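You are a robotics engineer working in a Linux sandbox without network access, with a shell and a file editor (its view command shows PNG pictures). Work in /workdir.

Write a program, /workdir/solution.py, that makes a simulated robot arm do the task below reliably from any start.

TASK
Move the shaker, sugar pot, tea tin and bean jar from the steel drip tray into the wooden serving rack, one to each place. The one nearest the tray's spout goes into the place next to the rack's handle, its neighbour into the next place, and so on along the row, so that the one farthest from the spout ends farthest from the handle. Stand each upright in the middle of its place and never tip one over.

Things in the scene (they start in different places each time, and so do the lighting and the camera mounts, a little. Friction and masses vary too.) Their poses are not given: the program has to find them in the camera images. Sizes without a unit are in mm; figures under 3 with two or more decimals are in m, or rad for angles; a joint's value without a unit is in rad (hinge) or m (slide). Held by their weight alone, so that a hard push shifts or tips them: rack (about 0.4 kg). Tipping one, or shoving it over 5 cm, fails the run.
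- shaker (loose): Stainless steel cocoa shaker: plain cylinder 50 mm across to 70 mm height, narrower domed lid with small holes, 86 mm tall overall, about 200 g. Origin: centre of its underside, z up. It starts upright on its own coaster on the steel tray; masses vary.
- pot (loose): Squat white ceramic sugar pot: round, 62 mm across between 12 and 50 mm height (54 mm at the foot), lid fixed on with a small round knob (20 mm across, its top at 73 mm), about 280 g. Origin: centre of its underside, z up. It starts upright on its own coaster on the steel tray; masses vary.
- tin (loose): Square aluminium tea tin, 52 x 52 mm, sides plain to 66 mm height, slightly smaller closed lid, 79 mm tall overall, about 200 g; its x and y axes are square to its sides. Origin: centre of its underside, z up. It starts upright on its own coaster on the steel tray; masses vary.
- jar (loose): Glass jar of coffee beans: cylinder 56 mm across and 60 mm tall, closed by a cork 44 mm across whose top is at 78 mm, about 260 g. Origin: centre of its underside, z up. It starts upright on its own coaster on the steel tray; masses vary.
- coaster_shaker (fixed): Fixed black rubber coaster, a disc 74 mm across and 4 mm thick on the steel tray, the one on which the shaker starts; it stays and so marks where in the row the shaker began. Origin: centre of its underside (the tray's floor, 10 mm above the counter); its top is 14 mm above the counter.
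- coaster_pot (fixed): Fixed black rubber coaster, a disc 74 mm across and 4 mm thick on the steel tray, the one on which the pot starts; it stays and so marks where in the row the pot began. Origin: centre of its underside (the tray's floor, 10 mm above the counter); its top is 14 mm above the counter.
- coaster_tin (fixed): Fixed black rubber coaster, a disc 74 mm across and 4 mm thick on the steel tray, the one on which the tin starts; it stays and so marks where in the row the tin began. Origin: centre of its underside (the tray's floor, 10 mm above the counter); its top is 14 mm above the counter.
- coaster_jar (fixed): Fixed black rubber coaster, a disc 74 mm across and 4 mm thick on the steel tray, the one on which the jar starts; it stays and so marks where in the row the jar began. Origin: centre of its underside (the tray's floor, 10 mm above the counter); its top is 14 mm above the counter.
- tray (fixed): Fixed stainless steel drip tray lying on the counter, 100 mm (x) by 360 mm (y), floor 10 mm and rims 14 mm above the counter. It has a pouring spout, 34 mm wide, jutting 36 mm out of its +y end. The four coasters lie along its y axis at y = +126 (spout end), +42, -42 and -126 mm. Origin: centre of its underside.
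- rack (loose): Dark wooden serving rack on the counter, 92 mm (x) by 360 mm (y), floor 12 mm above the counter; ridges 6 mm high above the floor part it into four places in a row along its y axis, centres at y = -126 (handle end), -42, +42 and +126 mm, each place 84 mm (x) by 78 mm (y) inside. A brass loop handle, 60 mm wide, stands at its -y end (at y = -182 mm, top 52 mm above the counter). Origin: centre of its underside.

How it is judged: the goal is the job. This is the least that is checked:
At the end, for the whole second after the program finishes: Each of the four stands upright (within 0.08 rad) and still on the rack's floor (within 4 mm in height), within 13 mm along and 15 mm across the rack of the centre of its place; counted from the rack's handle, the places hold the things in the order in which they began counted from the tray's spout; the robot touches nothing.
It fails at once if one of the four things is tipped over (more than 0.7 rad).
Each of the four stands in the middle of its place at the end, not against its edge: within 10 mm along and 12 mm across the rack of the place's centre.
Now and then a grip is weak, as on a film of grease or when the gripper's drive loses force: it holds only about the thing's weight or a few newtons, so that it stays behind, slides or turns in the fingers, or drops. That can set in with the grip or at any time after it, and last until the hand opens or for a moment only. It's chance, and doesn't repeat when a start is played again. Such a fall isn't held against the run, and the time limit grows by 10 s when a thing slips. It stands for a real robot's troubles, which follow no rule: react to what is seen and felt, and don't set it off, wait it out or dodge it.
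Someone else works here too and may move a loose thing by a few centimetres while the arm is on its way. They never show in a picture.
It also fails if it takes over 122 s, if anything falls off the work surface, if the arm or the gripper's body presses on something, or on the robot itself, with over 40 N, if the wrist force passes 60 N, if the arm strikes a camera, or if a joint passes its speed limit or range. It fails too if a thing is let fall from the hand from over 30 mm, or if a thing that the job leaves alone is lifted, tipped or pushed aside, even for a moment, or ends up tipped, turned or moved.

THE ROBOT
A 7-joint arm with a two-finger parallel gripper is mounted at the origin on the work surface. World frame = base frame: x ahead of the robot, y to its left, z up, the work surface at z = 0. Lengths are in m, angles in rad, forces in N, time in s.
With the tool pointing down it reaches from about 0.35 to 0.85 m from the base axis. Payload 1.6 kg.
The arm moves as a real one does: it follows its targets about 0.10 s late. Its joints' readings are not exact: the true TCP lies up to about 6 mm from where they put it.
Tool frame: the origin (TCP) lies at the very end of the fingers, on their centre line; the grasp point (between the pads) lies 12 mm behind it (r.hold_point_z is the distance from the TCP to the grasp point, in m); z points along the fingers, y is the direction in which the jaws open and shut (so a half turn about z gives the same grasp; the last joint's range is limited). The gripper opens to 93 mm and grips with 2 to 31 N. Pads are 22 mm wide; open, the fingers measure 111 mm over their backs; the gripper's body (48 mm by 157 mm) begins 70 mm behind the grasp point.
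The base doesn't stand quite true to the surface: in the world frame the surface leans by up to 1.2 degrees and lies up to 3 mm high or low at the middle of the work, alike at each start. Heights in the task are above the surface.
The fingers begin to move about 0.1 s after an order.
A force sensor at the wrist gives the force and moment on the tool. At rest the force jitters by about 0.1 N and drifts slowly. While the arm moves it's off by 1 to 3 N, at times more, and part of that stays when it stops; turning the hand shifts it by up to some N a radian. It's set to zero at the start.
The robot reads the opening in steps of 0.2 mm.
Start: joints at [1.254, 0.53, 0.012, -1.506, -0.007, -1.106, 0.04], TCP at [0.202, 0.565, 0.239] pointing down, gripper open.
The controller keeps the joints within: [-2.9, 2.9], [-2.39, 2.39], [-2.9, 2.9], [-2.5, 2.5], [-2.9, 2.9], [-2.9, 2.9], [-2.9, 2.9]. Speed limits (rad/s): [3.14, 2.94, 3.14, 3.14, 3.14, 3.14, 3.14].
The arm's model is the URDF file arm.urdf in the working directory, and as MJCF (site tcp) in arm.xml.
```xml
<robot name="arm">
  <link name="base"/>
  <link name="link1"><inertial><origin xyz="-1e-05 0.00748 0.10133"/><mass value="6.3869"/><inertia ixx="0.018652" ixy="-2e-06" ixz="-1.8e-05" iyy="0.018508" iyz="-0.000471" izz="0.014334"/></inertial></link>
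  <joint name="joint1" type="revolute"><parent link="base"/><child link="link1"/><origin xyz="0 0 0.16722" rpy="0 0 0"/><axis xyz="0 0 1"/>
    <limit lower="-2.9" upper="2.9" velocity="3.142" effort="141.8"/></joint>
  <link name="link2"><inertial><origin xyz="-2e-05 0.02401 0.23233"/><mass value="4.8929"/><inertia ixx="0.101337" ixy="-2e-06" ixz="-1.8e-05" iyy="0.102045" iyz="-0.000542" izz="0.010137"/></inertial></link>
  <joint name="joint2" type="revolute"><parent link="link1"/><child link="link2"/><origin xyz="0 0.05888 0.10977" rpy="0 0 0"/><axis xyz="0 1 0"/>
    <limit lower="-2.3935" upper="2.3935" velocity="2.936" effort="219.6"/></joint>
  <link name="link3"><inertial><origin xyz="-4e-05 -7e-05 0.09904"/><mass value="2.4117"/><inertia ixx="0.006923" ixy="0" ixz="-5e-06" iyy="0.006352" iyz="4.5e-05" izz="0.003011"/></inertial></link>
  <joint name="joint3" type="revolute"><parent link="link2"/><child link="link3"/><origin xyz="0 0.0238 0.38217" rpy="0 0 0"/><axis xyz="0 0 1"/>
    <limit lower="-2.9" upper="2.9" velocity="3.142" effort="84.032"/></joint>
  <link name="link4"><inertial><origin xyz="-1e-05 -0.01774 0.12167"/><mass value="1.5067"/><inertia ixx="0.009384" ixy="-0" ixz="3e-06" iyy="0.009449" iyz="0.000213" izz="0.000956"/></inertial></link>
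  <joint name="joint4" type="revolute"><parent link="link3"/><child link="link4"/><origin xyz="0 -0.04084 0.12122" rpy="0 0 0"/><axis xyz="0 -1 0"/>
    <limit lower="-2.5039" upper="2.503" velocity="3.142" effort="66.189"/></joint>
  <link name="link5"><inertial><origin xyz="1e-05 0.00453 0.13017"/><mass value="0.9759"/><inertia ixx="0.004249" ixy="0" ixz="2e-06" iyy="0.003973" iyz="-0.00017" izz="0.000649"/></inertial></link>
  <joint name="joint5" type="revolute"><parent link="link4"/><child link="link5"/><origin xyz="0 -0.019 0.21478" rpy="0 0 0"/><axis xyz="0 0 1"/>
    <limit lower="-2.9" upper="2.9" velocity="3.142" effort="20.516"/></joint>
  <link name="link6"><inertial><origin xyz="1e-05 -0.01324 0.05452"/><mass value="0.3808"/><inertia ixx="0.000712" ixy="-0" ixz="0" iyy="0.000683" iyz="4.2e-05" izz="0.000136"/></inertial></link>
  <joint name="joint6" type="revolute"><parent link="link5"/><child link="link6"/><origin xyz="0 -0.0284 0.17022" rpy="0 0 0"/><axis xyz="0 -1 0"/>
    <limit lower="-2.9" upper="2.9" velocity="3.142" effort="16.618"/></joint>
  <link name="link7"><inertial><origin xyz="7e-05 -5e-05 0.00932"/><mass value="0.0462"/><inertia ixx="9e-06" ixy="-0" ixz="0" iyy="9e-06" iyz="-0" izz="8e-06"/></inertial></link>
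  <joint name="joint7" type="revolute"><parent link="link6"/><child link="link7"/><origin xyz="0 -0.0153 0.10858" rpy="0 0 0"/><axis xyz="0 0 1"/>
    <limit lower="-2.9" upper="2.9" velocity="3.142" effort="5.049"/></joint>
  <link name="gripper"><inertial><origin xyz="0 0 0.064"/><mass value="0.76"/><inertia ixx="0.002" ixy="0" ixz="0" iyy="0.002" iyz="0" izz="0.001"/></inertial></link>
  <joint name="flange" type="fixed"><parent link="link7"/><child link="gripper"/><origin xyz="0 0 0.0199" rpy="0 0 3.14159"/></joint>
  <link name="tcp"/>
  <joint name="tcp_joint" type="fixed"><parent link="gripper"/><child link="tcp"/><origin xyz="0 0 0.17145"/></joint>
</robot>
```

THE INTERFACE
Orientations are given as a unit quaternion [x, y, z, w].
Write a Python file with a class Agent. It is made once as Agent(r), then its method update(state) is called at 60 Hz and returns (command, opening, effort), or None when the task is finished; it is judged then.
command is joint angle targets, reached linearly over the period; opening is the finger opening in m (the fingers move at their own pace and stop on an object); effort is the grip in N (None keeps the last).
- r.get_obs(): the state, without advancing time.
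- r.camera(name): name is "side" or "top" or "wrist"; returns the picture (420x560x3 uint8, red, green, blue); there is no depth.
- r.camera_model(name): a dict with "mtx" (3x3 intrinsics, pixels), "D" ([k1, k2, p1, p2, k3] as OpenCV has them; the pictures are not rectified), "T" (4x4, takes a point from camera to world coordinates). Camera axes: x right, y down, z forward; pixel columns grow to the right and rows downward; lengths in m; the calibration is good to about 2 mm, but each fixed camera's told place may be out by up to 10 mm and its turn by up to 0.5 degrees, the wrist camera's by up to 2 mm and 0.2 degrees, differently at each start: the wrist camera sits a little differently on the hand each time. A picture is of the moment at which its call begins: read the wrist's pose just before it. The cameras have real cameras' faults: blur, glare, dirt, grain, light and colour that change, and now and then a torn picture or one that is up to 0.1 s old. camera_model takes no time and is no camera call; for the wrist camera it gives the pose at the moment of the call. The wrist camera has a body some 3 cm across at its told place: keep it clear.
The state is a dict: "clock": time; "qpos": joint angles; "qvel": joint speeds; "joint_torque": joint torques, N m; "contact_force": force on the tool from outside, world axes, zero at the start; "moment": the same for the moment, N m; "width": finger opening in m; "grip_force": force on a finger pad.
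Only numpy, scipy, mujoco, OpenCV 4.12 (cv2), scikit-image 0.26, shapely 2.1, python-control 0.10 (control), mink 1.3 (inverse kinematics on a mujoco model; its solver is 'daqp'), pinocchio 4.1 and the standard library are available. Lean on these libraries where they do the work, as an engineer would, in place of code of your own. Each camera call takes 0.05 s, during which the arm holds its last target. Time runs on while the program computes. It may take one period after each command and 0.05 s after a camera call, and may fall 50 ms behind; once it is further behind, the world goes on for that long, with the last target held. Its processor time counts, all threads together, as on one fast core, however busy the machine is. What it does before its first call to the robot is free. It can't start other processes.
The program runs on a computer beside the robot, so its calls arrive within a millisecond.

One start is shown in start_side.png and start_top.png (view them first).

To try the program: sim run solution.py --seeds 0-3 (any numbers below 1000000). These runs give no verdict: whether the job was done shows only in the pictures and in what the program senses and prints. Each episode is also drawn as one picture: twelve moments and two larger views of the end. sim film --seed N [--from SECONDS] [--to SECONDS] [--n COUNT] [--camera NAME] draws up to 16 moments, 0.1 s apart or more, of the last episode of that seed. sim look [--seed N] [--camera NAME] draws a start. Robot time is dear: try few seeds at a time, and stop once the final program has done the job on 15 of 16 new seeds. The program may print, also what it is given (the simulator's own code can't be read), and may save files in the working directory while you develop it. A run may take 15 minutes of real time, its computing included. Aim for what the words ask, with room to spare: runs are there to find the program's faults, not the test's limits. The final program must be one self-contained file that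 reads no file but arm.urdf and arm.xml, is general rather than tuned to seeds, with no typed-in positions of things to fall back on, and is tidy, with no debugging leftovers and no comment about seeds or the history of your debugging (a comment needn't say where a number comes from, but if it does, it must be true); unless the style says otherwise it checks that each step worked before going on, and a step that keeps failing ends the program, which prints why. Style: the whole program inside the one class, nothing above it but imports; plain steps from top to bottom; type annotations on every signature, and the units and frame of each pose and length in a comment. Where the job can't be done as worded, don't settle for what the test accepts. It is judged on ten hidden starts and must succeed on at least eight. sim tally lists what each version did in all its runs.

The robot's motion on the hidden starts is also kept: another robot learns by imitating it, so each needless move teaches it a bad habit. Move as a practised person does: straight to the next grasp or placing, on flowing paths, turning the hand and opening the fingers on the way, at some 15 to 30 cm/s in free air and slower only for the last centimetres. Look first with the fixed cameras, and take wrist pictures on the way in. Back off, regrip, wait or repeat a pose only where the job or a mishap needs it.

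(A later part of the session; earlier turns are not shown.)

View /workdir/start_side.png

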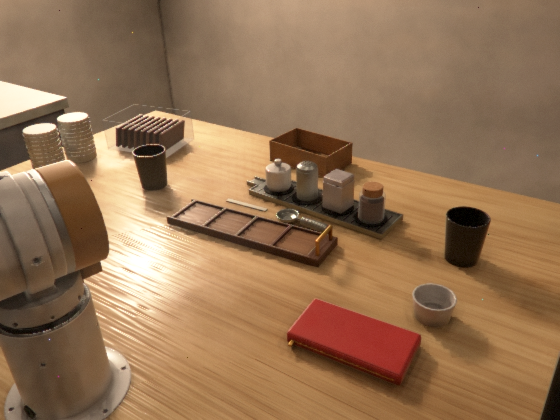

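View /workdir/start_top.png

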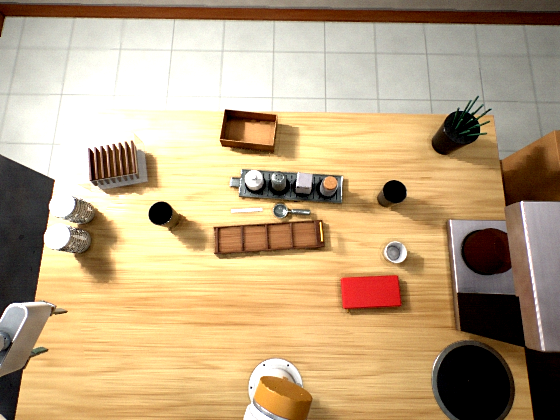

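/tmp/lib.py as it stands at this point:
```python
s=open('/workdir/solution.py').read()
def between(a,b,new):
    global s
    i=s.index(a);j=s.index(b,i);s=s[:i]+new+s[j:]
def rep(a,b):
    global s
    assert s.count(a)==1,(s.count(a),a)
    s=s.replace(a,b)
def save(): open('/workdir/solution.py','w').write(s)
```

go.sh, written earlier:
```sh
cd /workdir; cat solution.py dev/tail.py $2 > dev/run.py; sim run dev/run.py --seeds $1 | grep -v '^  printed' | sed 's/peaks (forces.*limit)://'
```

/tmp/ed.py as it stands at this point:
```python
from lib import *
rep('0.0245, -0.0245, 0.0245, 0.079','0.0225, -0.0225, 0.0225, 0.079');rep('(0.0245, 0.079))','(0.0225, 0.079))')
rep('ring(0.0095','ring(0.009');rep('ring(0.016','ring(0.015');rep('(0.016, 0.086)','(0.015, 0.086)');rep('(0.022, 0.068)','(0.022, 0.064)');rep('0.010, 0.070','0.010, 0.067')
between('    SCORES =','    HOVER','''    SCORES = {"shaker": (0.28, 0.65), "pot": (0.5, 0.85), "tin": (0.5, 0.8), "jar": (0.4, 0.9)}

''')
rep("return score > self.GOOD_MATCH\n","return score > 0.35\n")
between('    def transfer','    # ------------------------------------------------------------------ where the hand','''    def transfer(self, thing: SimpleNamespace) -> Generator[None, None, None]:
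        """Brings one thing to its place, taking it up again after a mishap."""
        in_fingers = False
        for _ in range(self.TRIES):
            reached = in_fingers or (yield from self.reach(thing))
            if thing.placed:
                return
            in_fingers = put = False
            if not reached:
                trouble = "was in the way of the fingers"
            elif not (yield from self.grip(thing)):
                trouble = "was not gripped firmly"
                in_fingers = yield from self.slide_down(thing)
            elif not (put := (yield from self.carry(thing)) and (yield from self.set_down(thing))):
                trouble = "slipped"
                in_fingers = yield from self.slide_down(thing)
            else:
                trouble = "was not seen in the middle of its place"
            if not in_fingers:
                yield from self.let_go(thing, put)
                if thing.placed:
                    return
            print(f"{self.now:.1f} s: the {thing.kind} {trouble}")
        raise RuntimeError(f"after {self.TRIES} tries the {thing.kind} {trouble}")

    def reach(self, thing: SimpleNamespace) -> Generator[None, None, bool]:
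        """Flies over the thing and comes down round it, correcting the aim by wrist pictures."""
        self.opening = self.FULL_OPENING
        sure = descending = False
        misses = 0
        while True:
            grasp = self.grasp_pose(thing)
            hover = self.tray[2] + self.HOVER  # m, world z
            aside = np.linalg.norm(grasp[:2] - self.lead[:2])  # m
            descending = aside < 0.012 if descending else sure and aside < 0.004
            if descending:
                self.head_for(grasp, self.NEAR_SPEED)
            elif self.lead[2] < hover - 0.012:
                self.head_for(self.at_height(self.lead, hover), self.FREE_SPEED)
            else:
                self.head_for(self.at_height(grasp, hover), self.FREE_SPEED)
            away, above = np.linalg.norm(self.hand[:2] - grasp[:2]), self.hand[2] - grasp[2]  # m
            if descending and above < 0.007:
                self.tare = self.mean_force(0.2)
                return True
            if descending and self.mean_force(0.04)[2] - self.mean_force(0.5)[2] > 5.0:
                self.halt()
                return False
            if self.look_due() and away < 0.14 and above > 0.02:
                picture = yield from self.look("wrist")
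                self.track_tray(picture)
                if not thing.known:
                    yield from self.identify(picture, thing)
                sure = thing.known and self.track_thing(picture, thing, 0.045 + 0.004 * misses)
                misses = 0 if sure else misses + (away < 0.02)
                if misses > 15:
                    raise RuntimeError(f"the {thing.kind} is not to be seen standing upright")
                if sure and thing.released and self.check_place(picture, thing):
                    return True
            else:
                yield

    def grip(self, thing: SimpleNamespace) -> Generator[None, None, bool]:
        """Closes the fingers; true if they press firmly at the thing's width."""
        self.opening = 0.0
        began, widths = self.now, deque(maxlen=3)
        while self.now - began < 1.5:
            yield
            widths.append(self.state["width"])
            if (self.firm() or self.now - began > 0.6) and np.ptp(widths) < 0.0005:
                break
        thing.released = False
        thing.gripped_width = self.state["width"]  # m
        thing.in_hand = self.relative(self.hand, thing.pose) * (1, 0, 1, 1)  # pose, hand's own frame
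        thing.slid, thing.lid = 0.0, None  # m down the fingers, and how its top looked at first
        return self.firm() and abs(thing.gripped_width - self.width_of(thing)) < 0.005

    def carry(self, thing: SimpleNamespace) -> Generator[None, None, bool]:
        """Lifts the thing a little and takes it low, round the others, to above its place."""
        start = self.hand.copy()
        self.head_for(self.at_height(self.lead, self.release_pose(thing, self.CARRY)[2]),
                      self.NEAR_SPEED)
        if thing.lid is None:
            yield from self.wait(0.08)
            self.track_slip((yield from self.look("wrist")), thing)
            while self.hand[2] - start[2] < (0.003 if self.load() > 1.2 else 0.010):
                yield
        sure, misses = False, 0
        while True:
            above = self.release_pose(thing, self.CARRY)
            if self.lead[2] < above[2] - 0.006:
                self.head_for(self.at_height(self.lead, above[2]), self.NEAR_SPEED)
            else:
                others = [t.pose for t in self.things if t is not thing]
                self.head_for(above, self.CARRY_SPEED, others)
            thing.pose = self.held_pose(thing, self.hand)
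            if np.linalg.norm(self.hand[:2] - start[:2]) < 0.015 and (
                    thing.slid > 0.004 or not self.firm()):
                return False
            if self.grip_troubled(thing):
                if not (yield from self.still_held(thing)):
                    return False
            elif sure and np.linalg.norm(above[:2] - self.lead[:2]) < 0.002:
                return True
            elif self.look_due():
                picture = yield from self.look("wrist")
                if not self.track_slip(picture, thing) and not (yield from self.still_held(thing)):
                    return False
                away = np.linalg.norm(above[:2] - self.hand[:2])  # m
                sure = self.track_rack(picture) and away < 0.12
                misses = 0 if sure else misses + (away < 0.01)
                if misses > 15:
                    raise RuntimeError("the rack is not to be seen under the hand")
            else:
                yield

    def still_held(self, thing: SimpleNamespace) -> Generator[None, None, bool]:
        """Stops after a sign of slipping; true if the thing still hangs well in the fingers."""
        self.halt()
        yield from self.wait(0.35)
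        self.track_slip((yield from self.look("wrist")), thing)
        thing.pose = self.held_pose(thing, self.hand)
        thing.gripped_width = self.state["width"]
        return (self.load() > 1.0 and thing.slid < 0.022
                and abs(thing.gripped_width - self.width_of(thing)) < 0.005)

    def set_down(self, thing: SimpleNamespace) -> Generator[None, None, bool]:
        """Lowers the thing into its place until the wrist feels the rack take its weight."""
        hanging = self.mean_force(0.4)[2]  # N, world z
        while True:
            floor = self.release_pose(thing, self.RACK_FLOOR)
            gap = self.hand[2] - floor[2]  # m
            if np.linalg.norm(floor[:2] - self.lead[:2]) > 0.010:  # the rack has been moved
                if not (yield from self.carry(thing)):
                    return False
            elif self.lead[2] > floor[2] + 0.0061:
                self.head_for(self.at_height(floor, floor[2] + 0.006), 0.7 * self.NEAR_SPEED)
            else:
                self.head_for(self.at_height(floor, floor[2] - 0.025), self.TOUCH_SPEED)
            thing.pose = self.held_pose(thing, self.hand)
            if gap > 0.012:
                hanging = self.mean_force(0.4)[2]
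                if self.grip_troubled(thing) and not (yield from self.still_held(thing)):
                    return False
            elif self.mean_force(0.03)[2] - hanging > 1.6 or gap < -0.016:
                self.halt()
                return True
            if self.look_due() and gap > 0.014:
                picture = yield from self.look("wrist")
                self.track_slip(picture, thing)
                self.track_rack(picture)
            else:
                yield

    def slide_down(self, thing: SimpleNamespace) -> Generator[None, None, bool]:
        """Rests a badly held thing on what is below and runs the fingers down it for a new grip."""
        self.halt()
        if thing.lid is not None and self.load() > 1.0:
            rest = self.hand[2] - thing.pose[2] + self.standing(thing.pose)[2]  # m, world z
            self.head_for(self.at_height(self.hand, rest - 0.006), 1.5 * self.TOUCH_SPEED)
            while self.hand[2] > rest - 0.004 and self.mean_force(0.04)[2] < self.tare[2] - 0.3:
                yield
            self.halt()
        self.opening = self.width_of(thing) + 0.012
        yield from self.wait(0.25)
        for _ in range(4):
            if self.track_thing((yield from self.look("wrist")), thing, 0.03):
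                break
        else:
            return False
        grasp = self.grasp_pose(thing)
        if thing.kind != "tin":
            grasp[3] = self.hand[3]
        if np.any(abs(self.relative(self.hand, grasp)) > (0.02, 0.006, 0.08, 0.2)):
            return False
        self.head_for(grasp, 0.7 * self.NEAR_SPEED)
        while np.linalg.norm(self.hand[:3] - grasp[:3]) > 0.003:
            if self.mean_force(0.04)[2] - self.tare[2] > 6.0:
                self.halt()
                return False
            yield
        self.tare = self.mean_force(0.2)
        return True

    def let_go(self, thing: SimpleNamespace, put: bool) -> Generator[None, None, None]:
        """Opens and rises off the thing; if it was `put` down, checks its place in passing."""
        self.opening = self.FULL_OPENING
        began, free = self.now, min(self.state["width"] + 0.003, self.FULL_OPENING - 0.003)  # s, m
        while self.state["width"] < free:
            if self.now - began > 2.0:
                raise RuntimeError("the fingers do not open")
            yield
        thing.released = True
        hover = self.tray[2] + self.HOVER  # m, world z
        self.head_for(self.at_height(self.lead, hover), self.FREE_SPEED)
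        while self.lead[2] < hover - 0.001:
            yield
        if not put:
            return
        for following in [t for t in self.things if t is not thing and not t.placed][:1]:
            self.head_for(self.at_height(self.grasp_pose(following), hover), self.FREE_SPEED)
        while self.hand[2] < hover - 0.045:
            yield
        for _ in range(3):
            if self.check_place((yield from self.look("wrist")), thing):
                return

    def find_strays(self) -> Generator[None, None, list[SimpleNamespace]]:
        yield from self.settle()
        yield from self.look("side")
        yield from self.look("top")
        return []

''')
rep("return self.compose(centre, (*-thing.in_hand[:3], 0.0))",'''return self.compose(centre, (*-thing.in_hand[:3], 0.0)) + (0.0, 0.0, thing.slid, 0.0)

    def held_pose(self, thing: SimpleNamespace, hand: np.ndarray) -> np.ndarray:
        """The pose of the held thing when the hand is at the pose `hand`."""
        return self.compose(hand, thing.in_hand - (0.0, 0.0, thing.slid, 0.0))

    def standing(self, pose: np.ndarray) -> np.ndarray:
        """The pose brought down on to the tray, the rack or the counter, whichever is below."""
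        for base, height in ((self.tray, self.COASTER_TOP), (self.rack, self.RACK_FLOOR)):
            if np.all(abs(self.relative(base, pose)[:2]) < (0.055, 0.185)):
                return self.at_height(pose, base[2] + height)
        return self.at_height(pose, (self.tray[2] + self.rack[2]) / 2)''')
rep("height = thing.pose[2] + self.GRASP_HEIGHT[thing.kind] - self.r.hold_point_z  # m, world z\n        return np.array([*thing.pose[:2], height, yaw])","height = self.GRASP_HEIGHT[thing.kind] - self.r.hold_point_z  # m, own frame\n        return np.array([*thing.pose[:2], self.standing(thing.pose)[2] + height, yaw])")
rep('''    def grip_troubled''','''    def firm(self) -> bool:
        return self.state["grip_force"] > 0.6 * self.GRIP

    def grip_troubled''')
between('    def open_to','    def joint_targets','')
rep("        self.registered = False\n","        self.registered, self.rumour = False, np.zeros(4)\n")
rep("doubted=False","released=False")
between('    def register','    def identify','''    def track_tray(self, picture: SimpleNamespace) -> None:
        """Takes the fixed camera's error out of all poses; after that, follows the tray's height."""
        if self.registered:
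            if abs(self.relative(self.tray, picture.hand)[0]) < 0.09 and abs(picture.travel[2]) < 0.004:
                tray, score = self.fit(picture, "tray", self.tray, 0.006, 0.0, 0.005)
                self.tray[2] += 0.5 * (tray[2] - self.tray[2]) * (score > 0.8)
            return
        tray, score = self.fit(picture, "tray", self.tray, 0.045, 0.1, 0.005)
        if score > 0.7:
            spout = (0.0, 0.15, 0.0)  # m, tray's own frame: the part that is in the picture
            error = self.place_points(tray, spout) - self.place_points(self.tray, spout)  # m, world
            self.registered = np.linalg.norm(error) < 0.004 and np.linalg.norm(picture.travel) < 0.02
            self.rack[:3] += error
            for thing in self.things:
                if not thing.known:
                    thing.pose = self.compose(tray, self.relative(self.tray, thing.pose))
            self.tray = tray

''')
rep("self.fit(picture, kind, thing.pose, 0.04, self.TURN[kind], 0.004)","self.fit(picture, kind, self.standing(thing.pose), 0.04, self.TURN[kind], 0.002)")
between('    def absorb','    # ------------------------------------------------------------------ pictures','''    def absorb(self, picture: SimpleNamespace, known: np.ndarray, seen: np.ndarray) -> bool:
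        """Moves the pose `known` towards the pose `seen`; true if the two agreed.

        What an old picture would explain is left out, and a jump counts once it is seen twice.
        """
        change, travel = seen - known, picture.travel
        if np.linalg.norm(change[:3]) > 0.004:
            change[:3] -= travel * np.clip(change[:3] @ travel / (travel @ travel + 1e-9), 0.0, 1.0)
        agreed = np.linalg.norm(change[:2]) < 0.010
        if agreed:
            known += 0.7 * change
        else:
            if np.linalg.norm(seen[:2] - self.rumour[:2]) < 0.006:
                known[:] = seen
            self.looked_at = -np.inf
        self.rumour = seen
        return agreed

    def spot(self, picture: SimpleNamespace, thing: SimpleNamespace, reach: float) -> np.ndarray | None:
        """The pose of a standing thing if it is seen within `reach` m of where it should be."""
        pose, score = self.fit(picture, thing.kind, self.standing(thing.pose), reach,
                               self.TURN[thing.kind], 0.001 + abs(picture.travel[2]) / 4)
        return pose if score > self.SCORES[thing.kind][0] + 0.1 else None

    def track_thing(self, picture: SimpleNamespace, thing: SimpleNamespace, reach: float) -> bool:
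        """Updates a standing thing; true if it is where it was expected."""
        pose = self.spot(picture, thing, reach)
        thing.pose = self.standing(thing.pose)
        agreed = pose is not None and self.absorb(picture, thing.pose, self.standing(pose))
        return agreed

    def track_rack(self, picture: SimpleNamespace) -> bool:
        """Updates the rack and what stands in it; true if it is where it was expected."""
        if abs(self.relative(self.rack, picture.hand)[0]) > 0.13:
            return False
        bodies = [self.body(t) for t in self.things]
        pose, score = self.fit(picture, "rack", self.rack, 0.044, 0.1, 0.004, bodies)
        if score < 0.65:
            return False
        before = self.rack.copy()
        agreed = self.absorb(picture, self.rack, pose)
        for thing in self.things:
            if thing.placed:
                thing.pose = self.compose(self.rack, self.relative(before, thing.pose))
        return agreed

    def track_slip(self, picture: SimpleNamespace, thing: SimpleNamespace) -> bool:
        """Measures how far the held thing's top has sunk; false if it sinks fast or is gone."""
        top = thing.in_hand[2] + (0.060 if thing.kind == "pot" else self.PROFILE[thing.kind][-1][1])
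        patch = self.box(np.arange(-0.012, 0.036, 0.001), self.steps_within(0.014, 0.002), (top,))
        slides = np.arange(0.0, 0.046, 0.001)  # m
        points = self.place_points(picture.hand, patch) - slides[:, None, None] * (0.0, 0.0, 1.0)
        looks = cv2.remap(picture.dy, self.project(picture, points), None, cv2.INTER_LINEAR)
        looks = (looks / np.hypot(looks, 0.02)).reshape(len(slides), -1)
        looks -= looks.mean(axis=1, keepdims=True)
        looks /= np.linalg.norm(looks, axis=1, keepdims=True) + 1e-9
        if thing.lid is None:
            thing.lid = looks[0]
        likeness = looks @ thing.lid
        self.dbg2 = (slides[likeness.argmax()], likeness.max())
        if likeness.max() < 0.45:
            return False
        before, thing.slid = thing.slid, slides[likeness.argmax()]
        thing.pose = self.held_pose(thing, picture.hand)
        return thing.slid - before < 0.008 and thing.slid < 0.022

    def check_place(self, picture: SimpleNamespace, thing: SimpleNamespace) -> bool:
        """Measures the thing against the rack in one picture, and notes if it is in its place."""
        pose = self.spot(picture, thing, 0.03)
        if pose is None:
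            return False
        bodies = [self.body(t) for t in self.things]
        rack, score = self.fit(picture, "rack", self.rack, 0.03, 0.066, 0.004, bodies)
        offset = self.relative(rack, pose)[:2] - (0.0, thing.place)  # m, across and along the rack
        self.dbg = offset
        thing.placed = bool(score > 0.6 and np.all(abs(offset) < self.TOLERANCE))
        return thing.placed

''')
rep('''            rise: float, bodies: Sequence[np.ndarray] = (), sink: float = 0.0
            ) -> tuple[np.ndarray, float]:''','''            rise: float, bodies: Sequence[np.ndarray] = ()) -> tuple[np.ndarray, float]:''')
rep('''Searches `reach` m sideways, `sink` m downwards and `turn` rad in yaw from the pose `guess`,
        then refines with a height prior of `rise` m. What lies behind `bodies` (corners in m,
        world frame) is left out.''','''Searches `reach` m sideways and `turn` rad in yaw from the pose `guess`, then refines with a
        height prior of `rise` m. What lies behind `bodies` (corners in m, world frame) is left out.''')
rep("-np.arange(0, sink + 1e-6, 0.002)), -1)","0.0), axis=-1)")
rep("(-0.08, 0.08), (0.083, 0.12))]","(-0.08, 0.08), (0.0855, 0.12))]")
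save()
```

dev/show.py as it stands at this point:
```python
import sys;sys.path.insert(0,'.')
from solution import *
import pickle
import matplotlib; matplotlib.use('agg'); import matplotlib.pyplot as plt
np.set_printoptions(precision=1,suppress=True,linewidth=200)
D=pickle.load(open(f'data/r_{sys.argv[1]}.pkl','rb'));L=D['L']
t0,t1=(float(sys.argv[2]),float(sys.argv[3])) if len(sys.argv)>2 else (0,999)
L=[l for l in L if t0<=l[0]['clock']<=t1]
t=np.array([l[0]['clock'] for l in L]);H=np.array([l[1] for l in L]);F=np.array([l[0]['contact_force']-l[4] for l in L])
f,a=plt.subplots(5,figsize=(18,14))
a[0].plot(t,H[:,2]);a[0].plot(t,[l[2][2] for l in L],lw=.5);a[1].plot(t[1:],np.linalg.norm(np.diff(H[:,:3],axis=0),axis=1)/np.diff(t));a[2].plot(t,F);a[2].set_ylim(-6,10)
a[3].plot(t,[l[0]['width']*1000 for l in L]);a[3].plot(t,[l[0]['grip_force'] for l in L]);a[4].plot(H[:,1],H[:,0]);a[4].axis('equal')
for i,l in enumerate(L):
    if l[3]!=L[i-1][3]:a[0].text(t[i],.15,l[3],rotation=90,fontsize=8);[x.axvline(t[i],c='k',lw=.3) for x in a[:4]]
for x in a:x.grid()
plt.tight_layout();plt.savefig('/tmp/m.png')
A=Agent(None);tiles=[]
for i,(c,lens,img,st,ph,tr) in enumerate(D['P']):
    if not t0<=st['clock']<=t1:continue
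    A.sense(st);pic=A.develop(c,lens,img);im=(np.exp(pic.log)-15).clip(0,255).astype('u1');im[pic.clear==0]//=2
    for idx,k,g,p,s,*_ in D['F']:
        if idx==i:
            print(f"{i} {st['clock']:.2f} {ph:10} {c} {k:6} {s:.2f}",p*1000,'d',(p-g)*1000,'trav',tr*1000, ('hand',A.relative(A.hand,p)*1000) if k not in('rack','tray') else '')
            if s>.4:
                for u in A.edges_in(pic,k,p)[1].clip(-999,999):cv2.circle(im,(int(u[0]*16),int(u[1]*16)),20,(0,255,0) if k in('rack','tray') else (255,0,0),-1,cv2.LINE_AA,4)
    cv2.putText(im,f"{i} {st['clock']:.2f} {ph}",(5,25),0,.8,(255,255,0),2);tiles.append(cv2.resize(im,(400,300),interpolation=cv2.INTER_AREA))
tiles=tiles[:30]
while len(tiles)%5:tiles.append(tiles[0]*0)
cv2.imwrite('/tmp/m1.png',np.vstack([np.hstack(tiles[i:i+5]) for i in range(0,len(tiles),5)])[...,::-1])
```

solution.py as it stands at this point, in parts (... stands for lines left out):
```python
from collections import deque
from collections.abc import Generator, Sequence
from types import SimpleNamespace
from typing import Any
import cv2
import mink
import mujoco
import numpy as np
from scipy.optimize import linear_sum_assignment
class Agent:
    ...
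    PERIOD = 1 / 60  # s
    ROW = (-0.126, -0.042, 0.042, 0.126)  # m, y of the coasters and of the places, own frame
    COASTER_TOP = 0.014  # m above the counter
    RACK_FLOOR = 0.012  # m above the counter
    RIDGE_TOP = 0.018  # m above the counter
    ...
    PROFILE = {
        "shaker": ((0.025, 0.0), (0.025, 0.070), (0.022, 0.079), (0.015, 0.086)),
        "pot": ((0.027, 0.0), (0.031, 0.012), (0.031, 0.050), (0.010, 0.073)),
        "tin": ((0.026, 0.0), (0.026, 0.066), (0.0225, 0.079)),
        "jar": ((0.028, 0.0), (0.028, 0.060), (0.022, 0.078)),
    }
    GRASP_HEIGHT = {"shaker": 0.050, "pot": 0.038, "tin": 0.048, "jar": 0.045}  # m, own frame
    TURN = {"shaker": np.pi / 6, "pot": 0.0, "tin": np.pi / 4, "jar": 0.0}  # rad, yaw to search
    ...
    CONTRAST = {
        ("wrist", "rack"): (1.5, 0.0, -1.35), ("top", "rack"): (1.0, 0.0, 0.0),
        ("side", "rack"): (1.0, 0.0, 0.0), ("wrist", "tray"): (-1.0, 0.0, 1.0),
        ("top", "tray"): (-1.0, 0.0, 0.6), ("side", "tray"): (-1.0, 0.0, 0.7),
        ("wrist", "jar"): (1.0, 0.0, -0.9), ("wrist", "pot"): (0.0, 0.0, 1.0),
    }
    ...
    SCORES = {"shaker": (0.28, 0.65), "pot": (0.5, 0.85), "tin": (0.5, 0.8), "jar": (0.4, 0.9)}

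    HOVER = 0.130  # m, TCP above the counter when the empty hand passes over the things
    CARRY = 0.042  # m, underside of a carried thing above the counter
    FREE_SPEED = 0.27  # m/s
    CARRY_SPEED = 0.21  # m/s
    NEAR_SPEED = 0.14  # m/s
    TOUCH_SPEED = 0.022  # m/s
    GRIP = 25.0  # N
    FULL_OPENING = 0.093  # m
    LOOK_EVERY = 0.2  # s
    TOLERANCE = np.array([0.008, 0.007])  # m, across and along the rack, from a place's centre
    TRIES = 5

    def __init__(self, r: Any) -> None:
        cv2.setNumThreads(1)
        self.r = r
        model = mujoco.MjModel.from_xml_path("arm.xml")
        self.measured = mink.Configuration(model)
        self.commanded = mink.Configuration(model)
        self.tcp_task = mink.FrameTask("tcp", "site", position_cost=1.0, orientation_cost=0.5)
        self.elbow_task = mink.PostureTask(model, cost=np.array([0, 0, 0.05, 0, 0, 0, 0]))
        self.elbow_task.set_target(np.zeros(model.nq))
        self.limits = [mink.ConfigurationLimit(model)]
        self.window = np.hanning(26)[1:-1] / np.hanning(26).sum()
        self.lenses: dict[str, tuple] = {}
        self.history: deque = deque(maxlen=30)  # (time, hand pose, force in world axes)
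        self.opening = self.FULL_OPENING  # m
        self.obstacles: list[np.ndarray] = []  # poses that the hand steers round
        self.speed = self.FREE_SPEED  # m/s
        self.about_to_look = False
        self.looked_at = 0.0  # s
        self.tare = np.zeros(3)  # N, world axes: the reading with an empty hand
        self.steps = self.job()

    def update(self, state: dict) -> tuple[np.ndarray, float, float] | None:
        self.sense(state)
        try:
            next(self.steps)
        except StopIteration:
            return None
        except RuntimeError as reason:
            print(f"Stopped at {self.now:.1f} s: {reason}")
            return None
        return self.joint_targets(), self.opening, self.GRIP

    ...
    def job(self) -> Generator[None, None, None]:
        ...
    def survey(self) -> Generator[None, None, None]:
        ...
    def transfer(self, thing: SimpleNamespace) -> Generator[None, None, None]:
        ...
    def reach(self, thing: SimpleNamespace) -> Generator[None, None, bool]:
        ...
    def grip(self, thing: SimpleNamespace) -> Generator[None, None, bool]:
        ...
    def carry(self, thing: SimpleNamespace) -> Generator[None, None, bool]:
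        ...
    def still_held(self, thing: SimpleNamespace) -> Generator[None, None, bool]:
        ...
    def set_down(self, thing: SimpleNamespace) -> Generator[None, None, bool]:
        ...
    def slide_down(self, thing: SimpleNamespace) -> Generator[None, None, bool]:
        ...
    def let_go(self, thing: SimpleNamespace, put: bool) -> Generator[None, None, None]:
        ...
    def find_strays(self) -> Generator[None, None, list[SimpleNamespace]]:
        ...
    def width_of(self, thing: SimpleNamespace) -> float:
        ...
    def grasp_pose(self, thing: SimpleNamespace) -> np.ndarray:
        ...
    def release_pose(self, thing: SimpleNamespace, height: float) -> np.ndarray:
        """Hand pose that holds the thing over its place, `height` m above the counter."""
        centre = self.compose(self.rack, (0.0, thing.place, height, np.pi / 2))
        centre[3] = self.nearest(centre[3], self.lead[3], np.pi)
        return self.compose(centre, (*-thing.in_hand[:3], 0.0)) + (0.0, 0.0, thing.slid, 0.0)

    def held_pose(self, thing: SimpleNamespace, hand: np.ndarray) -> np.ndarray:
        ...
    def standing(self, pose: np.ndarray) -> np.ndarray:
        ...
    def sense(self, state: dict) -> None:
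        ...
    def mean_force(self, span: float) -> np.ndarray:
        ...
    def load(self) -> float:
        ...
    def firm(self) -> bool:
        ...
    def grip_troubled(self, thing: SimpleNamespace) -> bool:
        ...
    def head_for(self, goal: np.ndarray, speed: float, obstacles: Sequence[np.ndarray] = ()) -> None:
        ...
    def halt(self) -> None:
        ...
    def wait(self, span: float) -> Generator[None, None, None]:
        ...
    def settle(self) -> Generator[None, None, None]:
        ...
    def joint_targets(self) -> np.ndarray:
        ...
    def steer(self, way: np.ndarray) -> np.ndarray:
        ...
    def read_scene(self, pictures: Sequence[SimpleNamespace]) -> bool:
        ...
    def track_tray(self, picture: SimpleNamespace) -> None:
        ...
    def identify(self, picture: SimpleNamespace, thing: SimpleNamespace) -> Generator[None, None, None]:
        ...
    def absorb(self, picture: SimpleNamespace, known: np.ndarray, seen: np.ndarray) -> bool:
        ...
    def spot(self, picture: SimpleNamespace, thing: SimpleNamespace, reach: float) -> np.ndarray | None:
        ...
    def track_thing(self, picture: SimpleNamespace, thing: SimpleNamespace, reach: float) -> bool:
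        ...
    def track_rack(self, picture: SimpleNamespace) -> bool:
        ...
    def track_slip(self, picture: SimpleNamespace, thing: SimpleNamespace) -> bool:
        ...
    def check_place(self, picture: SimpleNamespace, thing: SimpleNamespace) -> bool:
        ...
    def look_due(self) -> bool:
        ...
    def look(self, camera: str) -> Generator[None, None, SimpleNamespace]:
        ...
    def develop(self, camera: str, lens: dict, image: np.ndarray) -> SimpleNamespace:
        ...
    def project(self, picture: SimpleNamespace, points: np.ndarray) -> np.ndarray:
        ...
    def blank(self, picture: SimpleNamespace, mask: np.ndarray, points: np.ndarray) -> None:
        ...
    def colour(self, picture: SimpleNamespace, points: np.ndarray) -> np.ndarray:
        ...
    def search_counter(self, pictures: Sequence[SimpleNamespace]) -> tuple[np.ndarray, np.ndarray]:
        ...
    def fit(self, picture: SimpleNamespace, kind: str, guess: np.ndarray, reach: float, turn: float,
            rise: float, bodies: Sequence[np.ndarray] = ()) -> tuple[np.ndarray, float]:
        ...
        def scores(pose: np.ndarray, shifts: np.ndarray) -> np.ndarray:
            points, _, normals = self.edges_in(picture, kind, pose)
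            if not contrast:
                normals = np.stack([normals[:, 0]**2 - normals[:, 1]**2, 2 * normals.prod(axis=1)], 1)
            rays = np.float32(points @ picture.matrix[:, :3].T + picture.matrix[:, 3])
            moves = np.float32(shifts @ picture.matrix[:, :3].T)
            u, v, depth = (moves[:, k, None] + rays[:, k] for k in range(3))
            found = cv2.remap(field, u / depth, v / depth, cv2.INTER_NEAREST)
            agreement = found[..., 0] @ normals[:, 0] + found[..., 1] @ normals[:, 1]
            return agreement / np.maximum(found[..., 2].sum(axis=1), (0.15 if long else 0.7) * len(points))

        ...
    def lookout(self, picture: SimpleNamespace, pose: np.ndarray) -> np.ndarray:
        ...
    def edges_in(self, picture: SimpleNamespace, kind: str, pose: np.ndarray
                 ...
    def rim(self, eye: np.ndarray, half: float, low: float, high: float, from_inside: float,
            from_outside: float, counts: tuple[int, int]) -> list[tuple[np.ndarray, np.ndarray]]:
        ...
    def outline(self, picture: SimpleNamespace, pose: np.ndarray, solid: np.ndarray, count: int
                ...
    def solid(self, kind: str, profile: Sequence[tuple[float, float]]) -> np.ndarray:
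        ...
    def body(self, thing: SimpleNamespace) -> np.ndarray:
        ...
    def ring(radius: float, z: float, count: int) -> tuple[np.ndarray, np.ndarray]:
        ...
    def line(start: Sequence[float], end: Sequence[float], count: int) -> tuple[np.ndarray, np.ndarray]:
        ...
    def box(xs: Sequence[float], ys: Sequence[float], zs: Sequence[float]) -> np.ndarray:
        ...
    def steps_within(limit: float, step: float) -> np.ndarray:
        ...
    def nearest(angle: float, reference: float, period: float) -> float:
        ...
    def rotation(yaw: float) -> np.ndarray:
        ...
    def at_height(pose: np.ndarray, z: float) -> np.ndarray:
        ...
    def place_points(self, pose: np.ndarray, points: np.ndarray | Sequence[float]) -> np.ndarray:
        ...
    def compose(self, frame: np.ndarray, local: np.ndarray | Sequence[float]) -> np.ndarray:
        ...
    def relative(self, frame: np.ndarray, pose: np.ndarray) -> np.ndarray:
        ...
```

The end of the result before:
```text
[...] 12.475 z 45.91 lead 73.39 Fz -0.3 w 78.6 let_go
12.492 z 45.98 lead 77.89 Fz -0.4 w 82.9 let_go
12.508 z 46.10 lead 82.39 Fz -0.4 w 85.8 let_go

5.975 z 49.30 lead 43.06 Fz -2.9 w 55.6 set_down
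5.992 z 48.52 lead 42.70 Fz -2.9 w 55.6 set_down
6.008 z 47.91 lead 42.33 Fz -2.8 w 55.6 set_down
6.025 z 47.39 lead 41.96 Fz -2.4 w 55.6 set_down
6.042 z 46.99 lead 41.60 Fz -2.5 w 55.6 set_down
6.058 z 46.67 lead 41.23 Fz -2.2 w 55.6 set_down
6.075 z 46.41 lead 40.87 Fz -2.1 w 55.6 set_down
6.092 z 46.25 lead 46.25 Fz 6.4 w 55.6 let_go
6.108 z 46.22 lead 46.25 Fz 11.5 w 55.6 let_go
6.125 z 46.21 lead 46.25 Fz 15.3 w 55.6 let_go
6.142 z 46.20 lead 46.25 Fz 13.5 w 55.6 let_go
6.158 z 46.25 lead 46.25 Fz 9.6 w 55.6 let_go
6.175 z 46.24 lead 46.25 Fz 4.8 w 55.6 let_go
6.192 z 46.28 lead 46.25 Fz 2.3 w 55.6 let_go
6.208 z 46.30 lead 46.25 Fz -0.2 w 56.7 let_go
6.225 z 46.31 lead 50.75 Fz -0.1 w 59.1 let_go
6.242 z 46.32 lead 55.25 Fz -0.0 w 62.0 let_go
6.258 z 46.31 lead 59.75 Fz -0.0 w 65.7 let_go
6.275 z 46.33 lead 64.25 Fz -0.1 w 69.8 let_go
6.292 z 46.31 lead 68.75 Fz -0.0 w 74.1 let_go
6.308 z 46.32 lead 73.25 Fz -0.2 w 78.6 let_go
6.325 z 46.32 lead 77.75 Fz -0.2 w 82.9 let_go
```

```bash
cd /workdir; cat > /tmp/ed.py <<'E'
from lib import *
rep("    GRIP = 25.0  # N\n","    GRIP = 26.0  # N\n    LIGHT_GRIP = 7.0  # N, for the touch on the rack: the pads give before anything is knocked\n")
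rep("TOUCH_SPEED = 0.022","TOUCH_SPEED = 0.020")
rep("self.opening, self.GRIP\n","self.opening, self.effort\n")
rep("        self.opening = self.FULL_OPENING  # m\n","        self.opening, self.effort = self.FULL_OPENING, self.GRIP  # m, N\n")
rep("        self.opening = 0.0\n","        self.opening, self.effort = 0.0, self.GRIP\n")
rep("""        thing.slid, thing.lid = 0.0, None""","""        thing.level = self.rack[2]  # m, world z of the counter as it was known at the grip
        thing.slid, thing.lid = 0.0, None""")
rep("""        return self.compose(centre, (*-thing.in_hand[:3], 0.0)) + (0.0, 0.0, thing.slid, 0.0)""","""        centre[2] = thing.level + height + thing.slid
        return self.compose(centre, (*-thing.in_hand[:3], 0.0))""")
rep("self.compose(self.rack, (0.0, thing.place, height, np.pi / 2))","self.compose(self.rack, (0.0, thing.place, 0.0, np.pi / 2))")
rep("return self.at_height(pose, base[2] + height)","return self.at_height(pose, self.rack[2] + height)")
rep("(self.tray[2] + self.rack[2]) / 2","self.rack[2]")
s=s.replace("self.tray[2] + self.HOVER","self.rack[2] + self.HOVER")
import lib;lib.s=lib.s.replace("self.tray[2] + self.HOVER","self.rack[2] + self.HOVER")
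between('''        """Takes the fixed camera's error''','''        tray, score = self.fit(picture, "tray", self.tray, 0.045''','''        """Takes the fixed camera's error out of all poses, going by the tray, which is fixed."""
''')
rep("self.rack[:3] += error","self.rack[:2] += error[:2]")
rep("np.linalg.norm(error) < 0.004 and np.linalg.norm(picture.travel) < 0.02","np.linalg.norm(error[:2]) < 0.003")
rep("                self.track_tray(picture)\n","                if not self.registered and thing is self.things[0]:\n                    self.register(picture)\n")
rep("def track_tray","def register")
rep("            known += 0.7 * change\n","            known += change * (0.7, 0.7, 0.25, 0.6)\n")
rep("known[:] = seen","known[[0, 1, 3]] = seen[[0, 1, 3]]")
rep("floor[2] + 0.0061","floor[2] + 0.0071");rep("floor[2] + 0.006)","floor[2] + 0.007)")
rep("floor[2] - 0.025), self.TOUCH","floor[2] - 0.030), self.TOUCH");rep("gap < -0.016","gap < -0.020")
rep('''            if np.linalg.norm(floor[:2] - self.lead[:2]) > 0.010:  # the rack has been moved
''','''            moved = np.linalg.norm(floor[:2] - self.lead[:2]) > 0.010
            self.effort = self.LIGHT_GRIP if gap < 0.014 and not moved else self.GRIP
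            if moved:
''')
rep("if gap > 0.012:\n                hanging","if gap > 0.014:\n                hanging")
rep("(\n                    thing.slid > 0.004 or not self.firm()):","(\n                    thing.slid > 0.004 or lifting and not self.firm()):")
rep("        if thing.lid is None:\n            yield from self.wait(0.08)","        if lifting := thing.lid is None:\n            yield from self.wait(0.08)")
rep("np.arange(-0.012, 0.036, 0.001)","np.arange(-0.012, self.width_of(thing) / 2 + 0.003, 0.001)")
between("        self.dbg2 =","    def check_place",'''        before = round(thing.slid / 0.001)
        now = likeness.argmax() if likeness.max() > max(0.5, likeness[before] + 0.1) else before
        self.dbg2 = (slides[now], likeness[now])
        thing.slid, thing.lid = slides[now], 0.75 * thing.lid + 0.25 * looks[now]
        thing.lid /= np.linalg.norm(thing.lid) + 1e-9
        thing.pose = self.held_pose(thing, picture.hand)
        return thing.slid - slides[before] < 0.008 and thing.slid < 0.022

''')
rep("false if it sinks fast or is gone","false if it has sunk fast or far")
rep("(0.15 if long else 0.7)","(0.12 if long else 0.7)");rep("if score < 0.65:","if score < 0.6:")
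rep('self.rack, 0.03, 0.066, 0.004, bodies)','self.rack, 0.02, 0.033, 0.002, bodies)');rep("score > 0.6 and np.all","score > 0.4 and np.all")
save()
E
python /tmp/ed.py; cat > dev/t3.py <<'E'
import sys;sys.path.insert(0,'/workdir')
from solution import *
import pickle,glob
np.set_printoptions(precision=1,suppress=True,linewidth=200)
tiles=[]
for f in sorted(glob.glob('data/r_*')):
    D=pickle.load(open(f,'rb'));A=Agent(None);print(f)
    rack=[x for x in D['F'] if x[1]=='rack' and D['P'][x[0]][0]=='wrist'][-1][2]
    kinds=list(dict.fromkeys(e[2] for e in D['EV']))
    if len(kinds)<4:continue
    T=[SimpleNamespace(kind=k,place=y,pose=A.compose(rack,(0,y,.012,0))) for k,y in zip(kinds,A.ROW)]
    for c,l,im,st,*_ in D['P'][-2:]:
        A.sense(st);p=A.develop(c,l,im)
        r,s=A.fit(p,'rack',rack,.04,.033,0,[A.body(t) for t in T])
        for t in T:t.pose=A.compose(r,(0,t.place,.012,0))
        r,s=A.fit(p,'rack',r,.008,.033,0,[A.body(t) for t in T]);out=f'  {c:4} {s:.2f} {(r-rack)[:2]*1000}'
        im=cv2.resize((np.exp(p.log)-15).clip(0,255).astype('u1'),None,fx=2,fy=2)
        def dr(k,q,col):
            for u in A.edges_in(p,k,q)[1]:cv2.circle(im,tuple(((u+.25)*2).round().astype(int).tolist()),0,col,-1)
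        dr('rack',r,(0,255,0))
        for t in T:
            g=A.compose(r,(0,t.place,.012,0));q,s=A.fit(p,t.kind,g,.03,0,0);q0,s0=A.fit(p,t.kind,g,.004,0,0)
            out+=f' | {t.kind} {s:.2f}/{s0:.2f} {A.relative(g,q)[:2]*1000}';dr(t.kind,q,(255,0,0))
        print(out);u=(A.project(p,r[:3]+(0,0,.03))*2).astype(int);tiles.append(im[u[1]-130:u[1]+130,u[0]-200:u[0]+200])
tiles=tiles[:24]
while len(tiles)%4:tiles.append(tiles[0]*0)
cv2.imwrite('/tmp/m.png',np.vstack([np.hstack(tiles[i:i+4]) for i in range(0,len(tiles),4)])[...,::-1])
E
sh dev/go.sh 1,4,9,11,18 | grep -v drawn; python dev/t3.py
```

View /tmp/m.png

```text
seed 1: ran (23.45 s, 0.22 s of it while the program computed)
   {'wrist_N': 12.65, 'joint_speed': 0.29}
    Done: pot, shaker, jar, tin from the handle on.
    log 83654 slip [0.   0.74] [('pot', [-1.1, -2.4]), ('shaker', [-2.0, 0.4]), ('jar', [-1.5, -0.2]), ('tin', [-1.8, 6.7])]
seed 4: ran (23.55 s, 0.25 s of it while the program computed)
   {'wrist_N': 10.81, 'joint_speed': 0.29}
    Done: jar, tin, pot, shaker from the handle on.
    log 61699 slip [0.   0.94] [('jar', [1.2, -6.1]), ('tin', [1.2, 2.0]), ('pot', [0.2, 1.4]), ('shaker', [-0.1, 3.0])]
seed 9: ran (23.76 s, 0.24 s of it while the program computed)
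   {'wrist_N': 12.21, 'joint_speed': 0.3}; upsets: ['rack was moved 22 mm at 5.0 s']
    Done: shaker, tin, jar, pot from the handle on.
    log 12246 slip [0.   0.93] [('shaker', [1.1, -2.3]), ('tin', [1.3, -2.1]), ('jar', [0.6, -2.1]), ('pot', [0.7, 0.9])]
seed 11: ran (23.4 s, 0.18 s of it while the program computed)
   {'wrist_N': 10.37, 'joint_speed': 0.27}
    Done: jar, shaker, tin, pot from the handle on.
    log 54229 slip [0.  0.9] [('jar', [2.5, -0.4]), ('shaker', [2.3, 2.1]), ('tin', [2.6, 0.4]), ('pot', [1.4, 1.7])]
seed 18: ran (23.09 s, 0.21 s of it while the program computed)
   {'wrist_N': 11.57, 'joint_speed': 0.29}; upsets: ['rack was moved 35 mm at 4.5 s']
    Done: pot, shaker, jar, tin from the handle on.
    log 94869 slip [3.   0.85] [('pot', [-0.2, -2.2]), ('shaker', [0.1, -0.3]), ('jar', [0.2, -1.3]), ('tin', [-3.4, 4.3])]
5 run
data/r_12246.pkl
  side 0.79 [-9.5 13.5] | shaker 0.49/0.49 [ 0.4 -4.3] | tin 0.32/0.24 [23.4  9.3] | jar 0.29/0.29 [-8.1 -8.4] | pot 0.34/0.34 [ 1.5 -3.4]
  top  0.55 [12.3 10.9] | shaker 0.70/0.70 [ 4.1 -7.2] | tin 0.84/0.84 [ 1.1 -4.5] | jar 0.74/0.74 [-1.8 -4.6] | pot 0.15/0.22 [  9.6 -10.6]
data/r_33635.pkl
  side 0.71 [-8.1 -1.2] | shaker 0.47/0.47 [2.5 4.5] | jar 0.42/0.48 [6.3 2.1] | pot 0.51/0.45 [8.3 2.5] | tin 0.44/0.45 [ 3.4 -6.6]
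  top  0.39 [ 1.3 -3.4] | shaker 0.61/0.63 [16.6 -3.1] | jar 0.87/0.87 [ 2.6 -0.7] | pot 0.97/0.97 [2.1 1.8] | tin 0.39/0.28 [ 12.2 -24.6]
data/r_54229.pkl
  side 0.72 [11.2 18.1] | jar 0.50/0.53 [ 7.  -0.7] | shaker 0.58/0.54 [5.5 0.1] | tin 0.42/0.49 [8.6 5. ] | pot 0.28/0.27 [7.3 0.8]
  top  0.47 [-7.9  6.7] | jar 0.76/0.76 [ 0.5 -1.5] | shaker 0.52/0.53 [4.9 2.6] | tin 0.41/0.38 [5.9 4.7] | pot 0.30/0.30 [ 4.3 -2.9]
data/r_54370.pkl
  side 0.70 [-21.9  -5.7] | shaker 0.61/0.61 [-3.9 -5.5] | tin 0.39/0.39 [-3.8 -3.3] | pot 0.61/0.62 [-4.8 -9.3] | jar 0.25/0.21 [-5.7 -7.9]
  top  0.45 [8.3 5.1] | shaker 0.76/0.77 [ 1.8 -3.7] | tin 0.70/0.70 [2.4 0.4] | pot 0.81/0.81 [-1.9 -2.2] | jar 0.36/0.27 [  2.2 -24.6]
data/r_61699.pkl
  side 0.72 [-12.2   1.1] | jar 0.45/0.45 [-0.8 -3.8] | tin 0.36/0.36 [5.7 1. ] | pot 0.56/0.55 [ 0.9 -5.1] | shaker 0.63/0.63 [ 4.5 -1.9]
  top  0.74 [-5.7  3.8] | jar 0.74/0.74 [ 0.9 -2.8] | tin 0.70/0.70 [2.4 1.3] | pot 0.78/0.78 [-0.7  0.3] | shaker 0.36/0.33 [-0.9  1.9]
data/r_83654.pkl
  side 0.61 [ -8.4 -10.2] | pot 0.38/0.25 [10.1  9.6] | shaker 0.46/0.46 [-0.5  2.6] | jar 0.36/0.38 [-8.2 -4.7] | tin 0.56/0.56 [-0.9 -3.4]
  top  0.44 [31.6 17. ] | pot 0.94/-0.04 [-32.8  -4.5] | shaker 0.57/-0.05 [-28.7  10.8] | jar 0.54/0.08 [-29.   10.3] | tin 0.29/-0.10 [-35.1  11.9]
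data/r_87618.pkl
  side 0.69 [13.3 22.9] | jar 0.70/0.69 [ 3.2 -2.8] | pot 0.60/0.59 [ 2.8 -3.5] | shaker 0.45/0.44 [ 2.1 -2.4] | tin 0.18/0.13 [ -0.1 -13.1]
  top  0.42 [15.3 10.3] | jar 0.93/0.93 [-1.7 -4.6] | pot 0.96/0.96 [-3.6 -4.9] | shaker 0.87/0.87 [-4.7 -1. ] | tin 0.34/0.22 [-24.6 -19.1]
data/r_94869.pkl
  side 0.69 [ 4.2 21.9] | pot 0.56/0.56 [ 5.5 -1.4] | shaker 0.59/0.59 [ 1.5 -1.3] | jar 0.44/0.44 [-6.1 -6.1] | tin 0.50/0.38 [2.9 2.7]
  top  0.60 [ 4.9 11.1] | pot 0.90/0.90 [ 0.1 -1.4] | shaker 0.66/0.66 [1.2 5.7] | jar 0.74/0.74 [-2.6 -2.7] | tin 0.38/0.41 [ -3.  -19.1]
```

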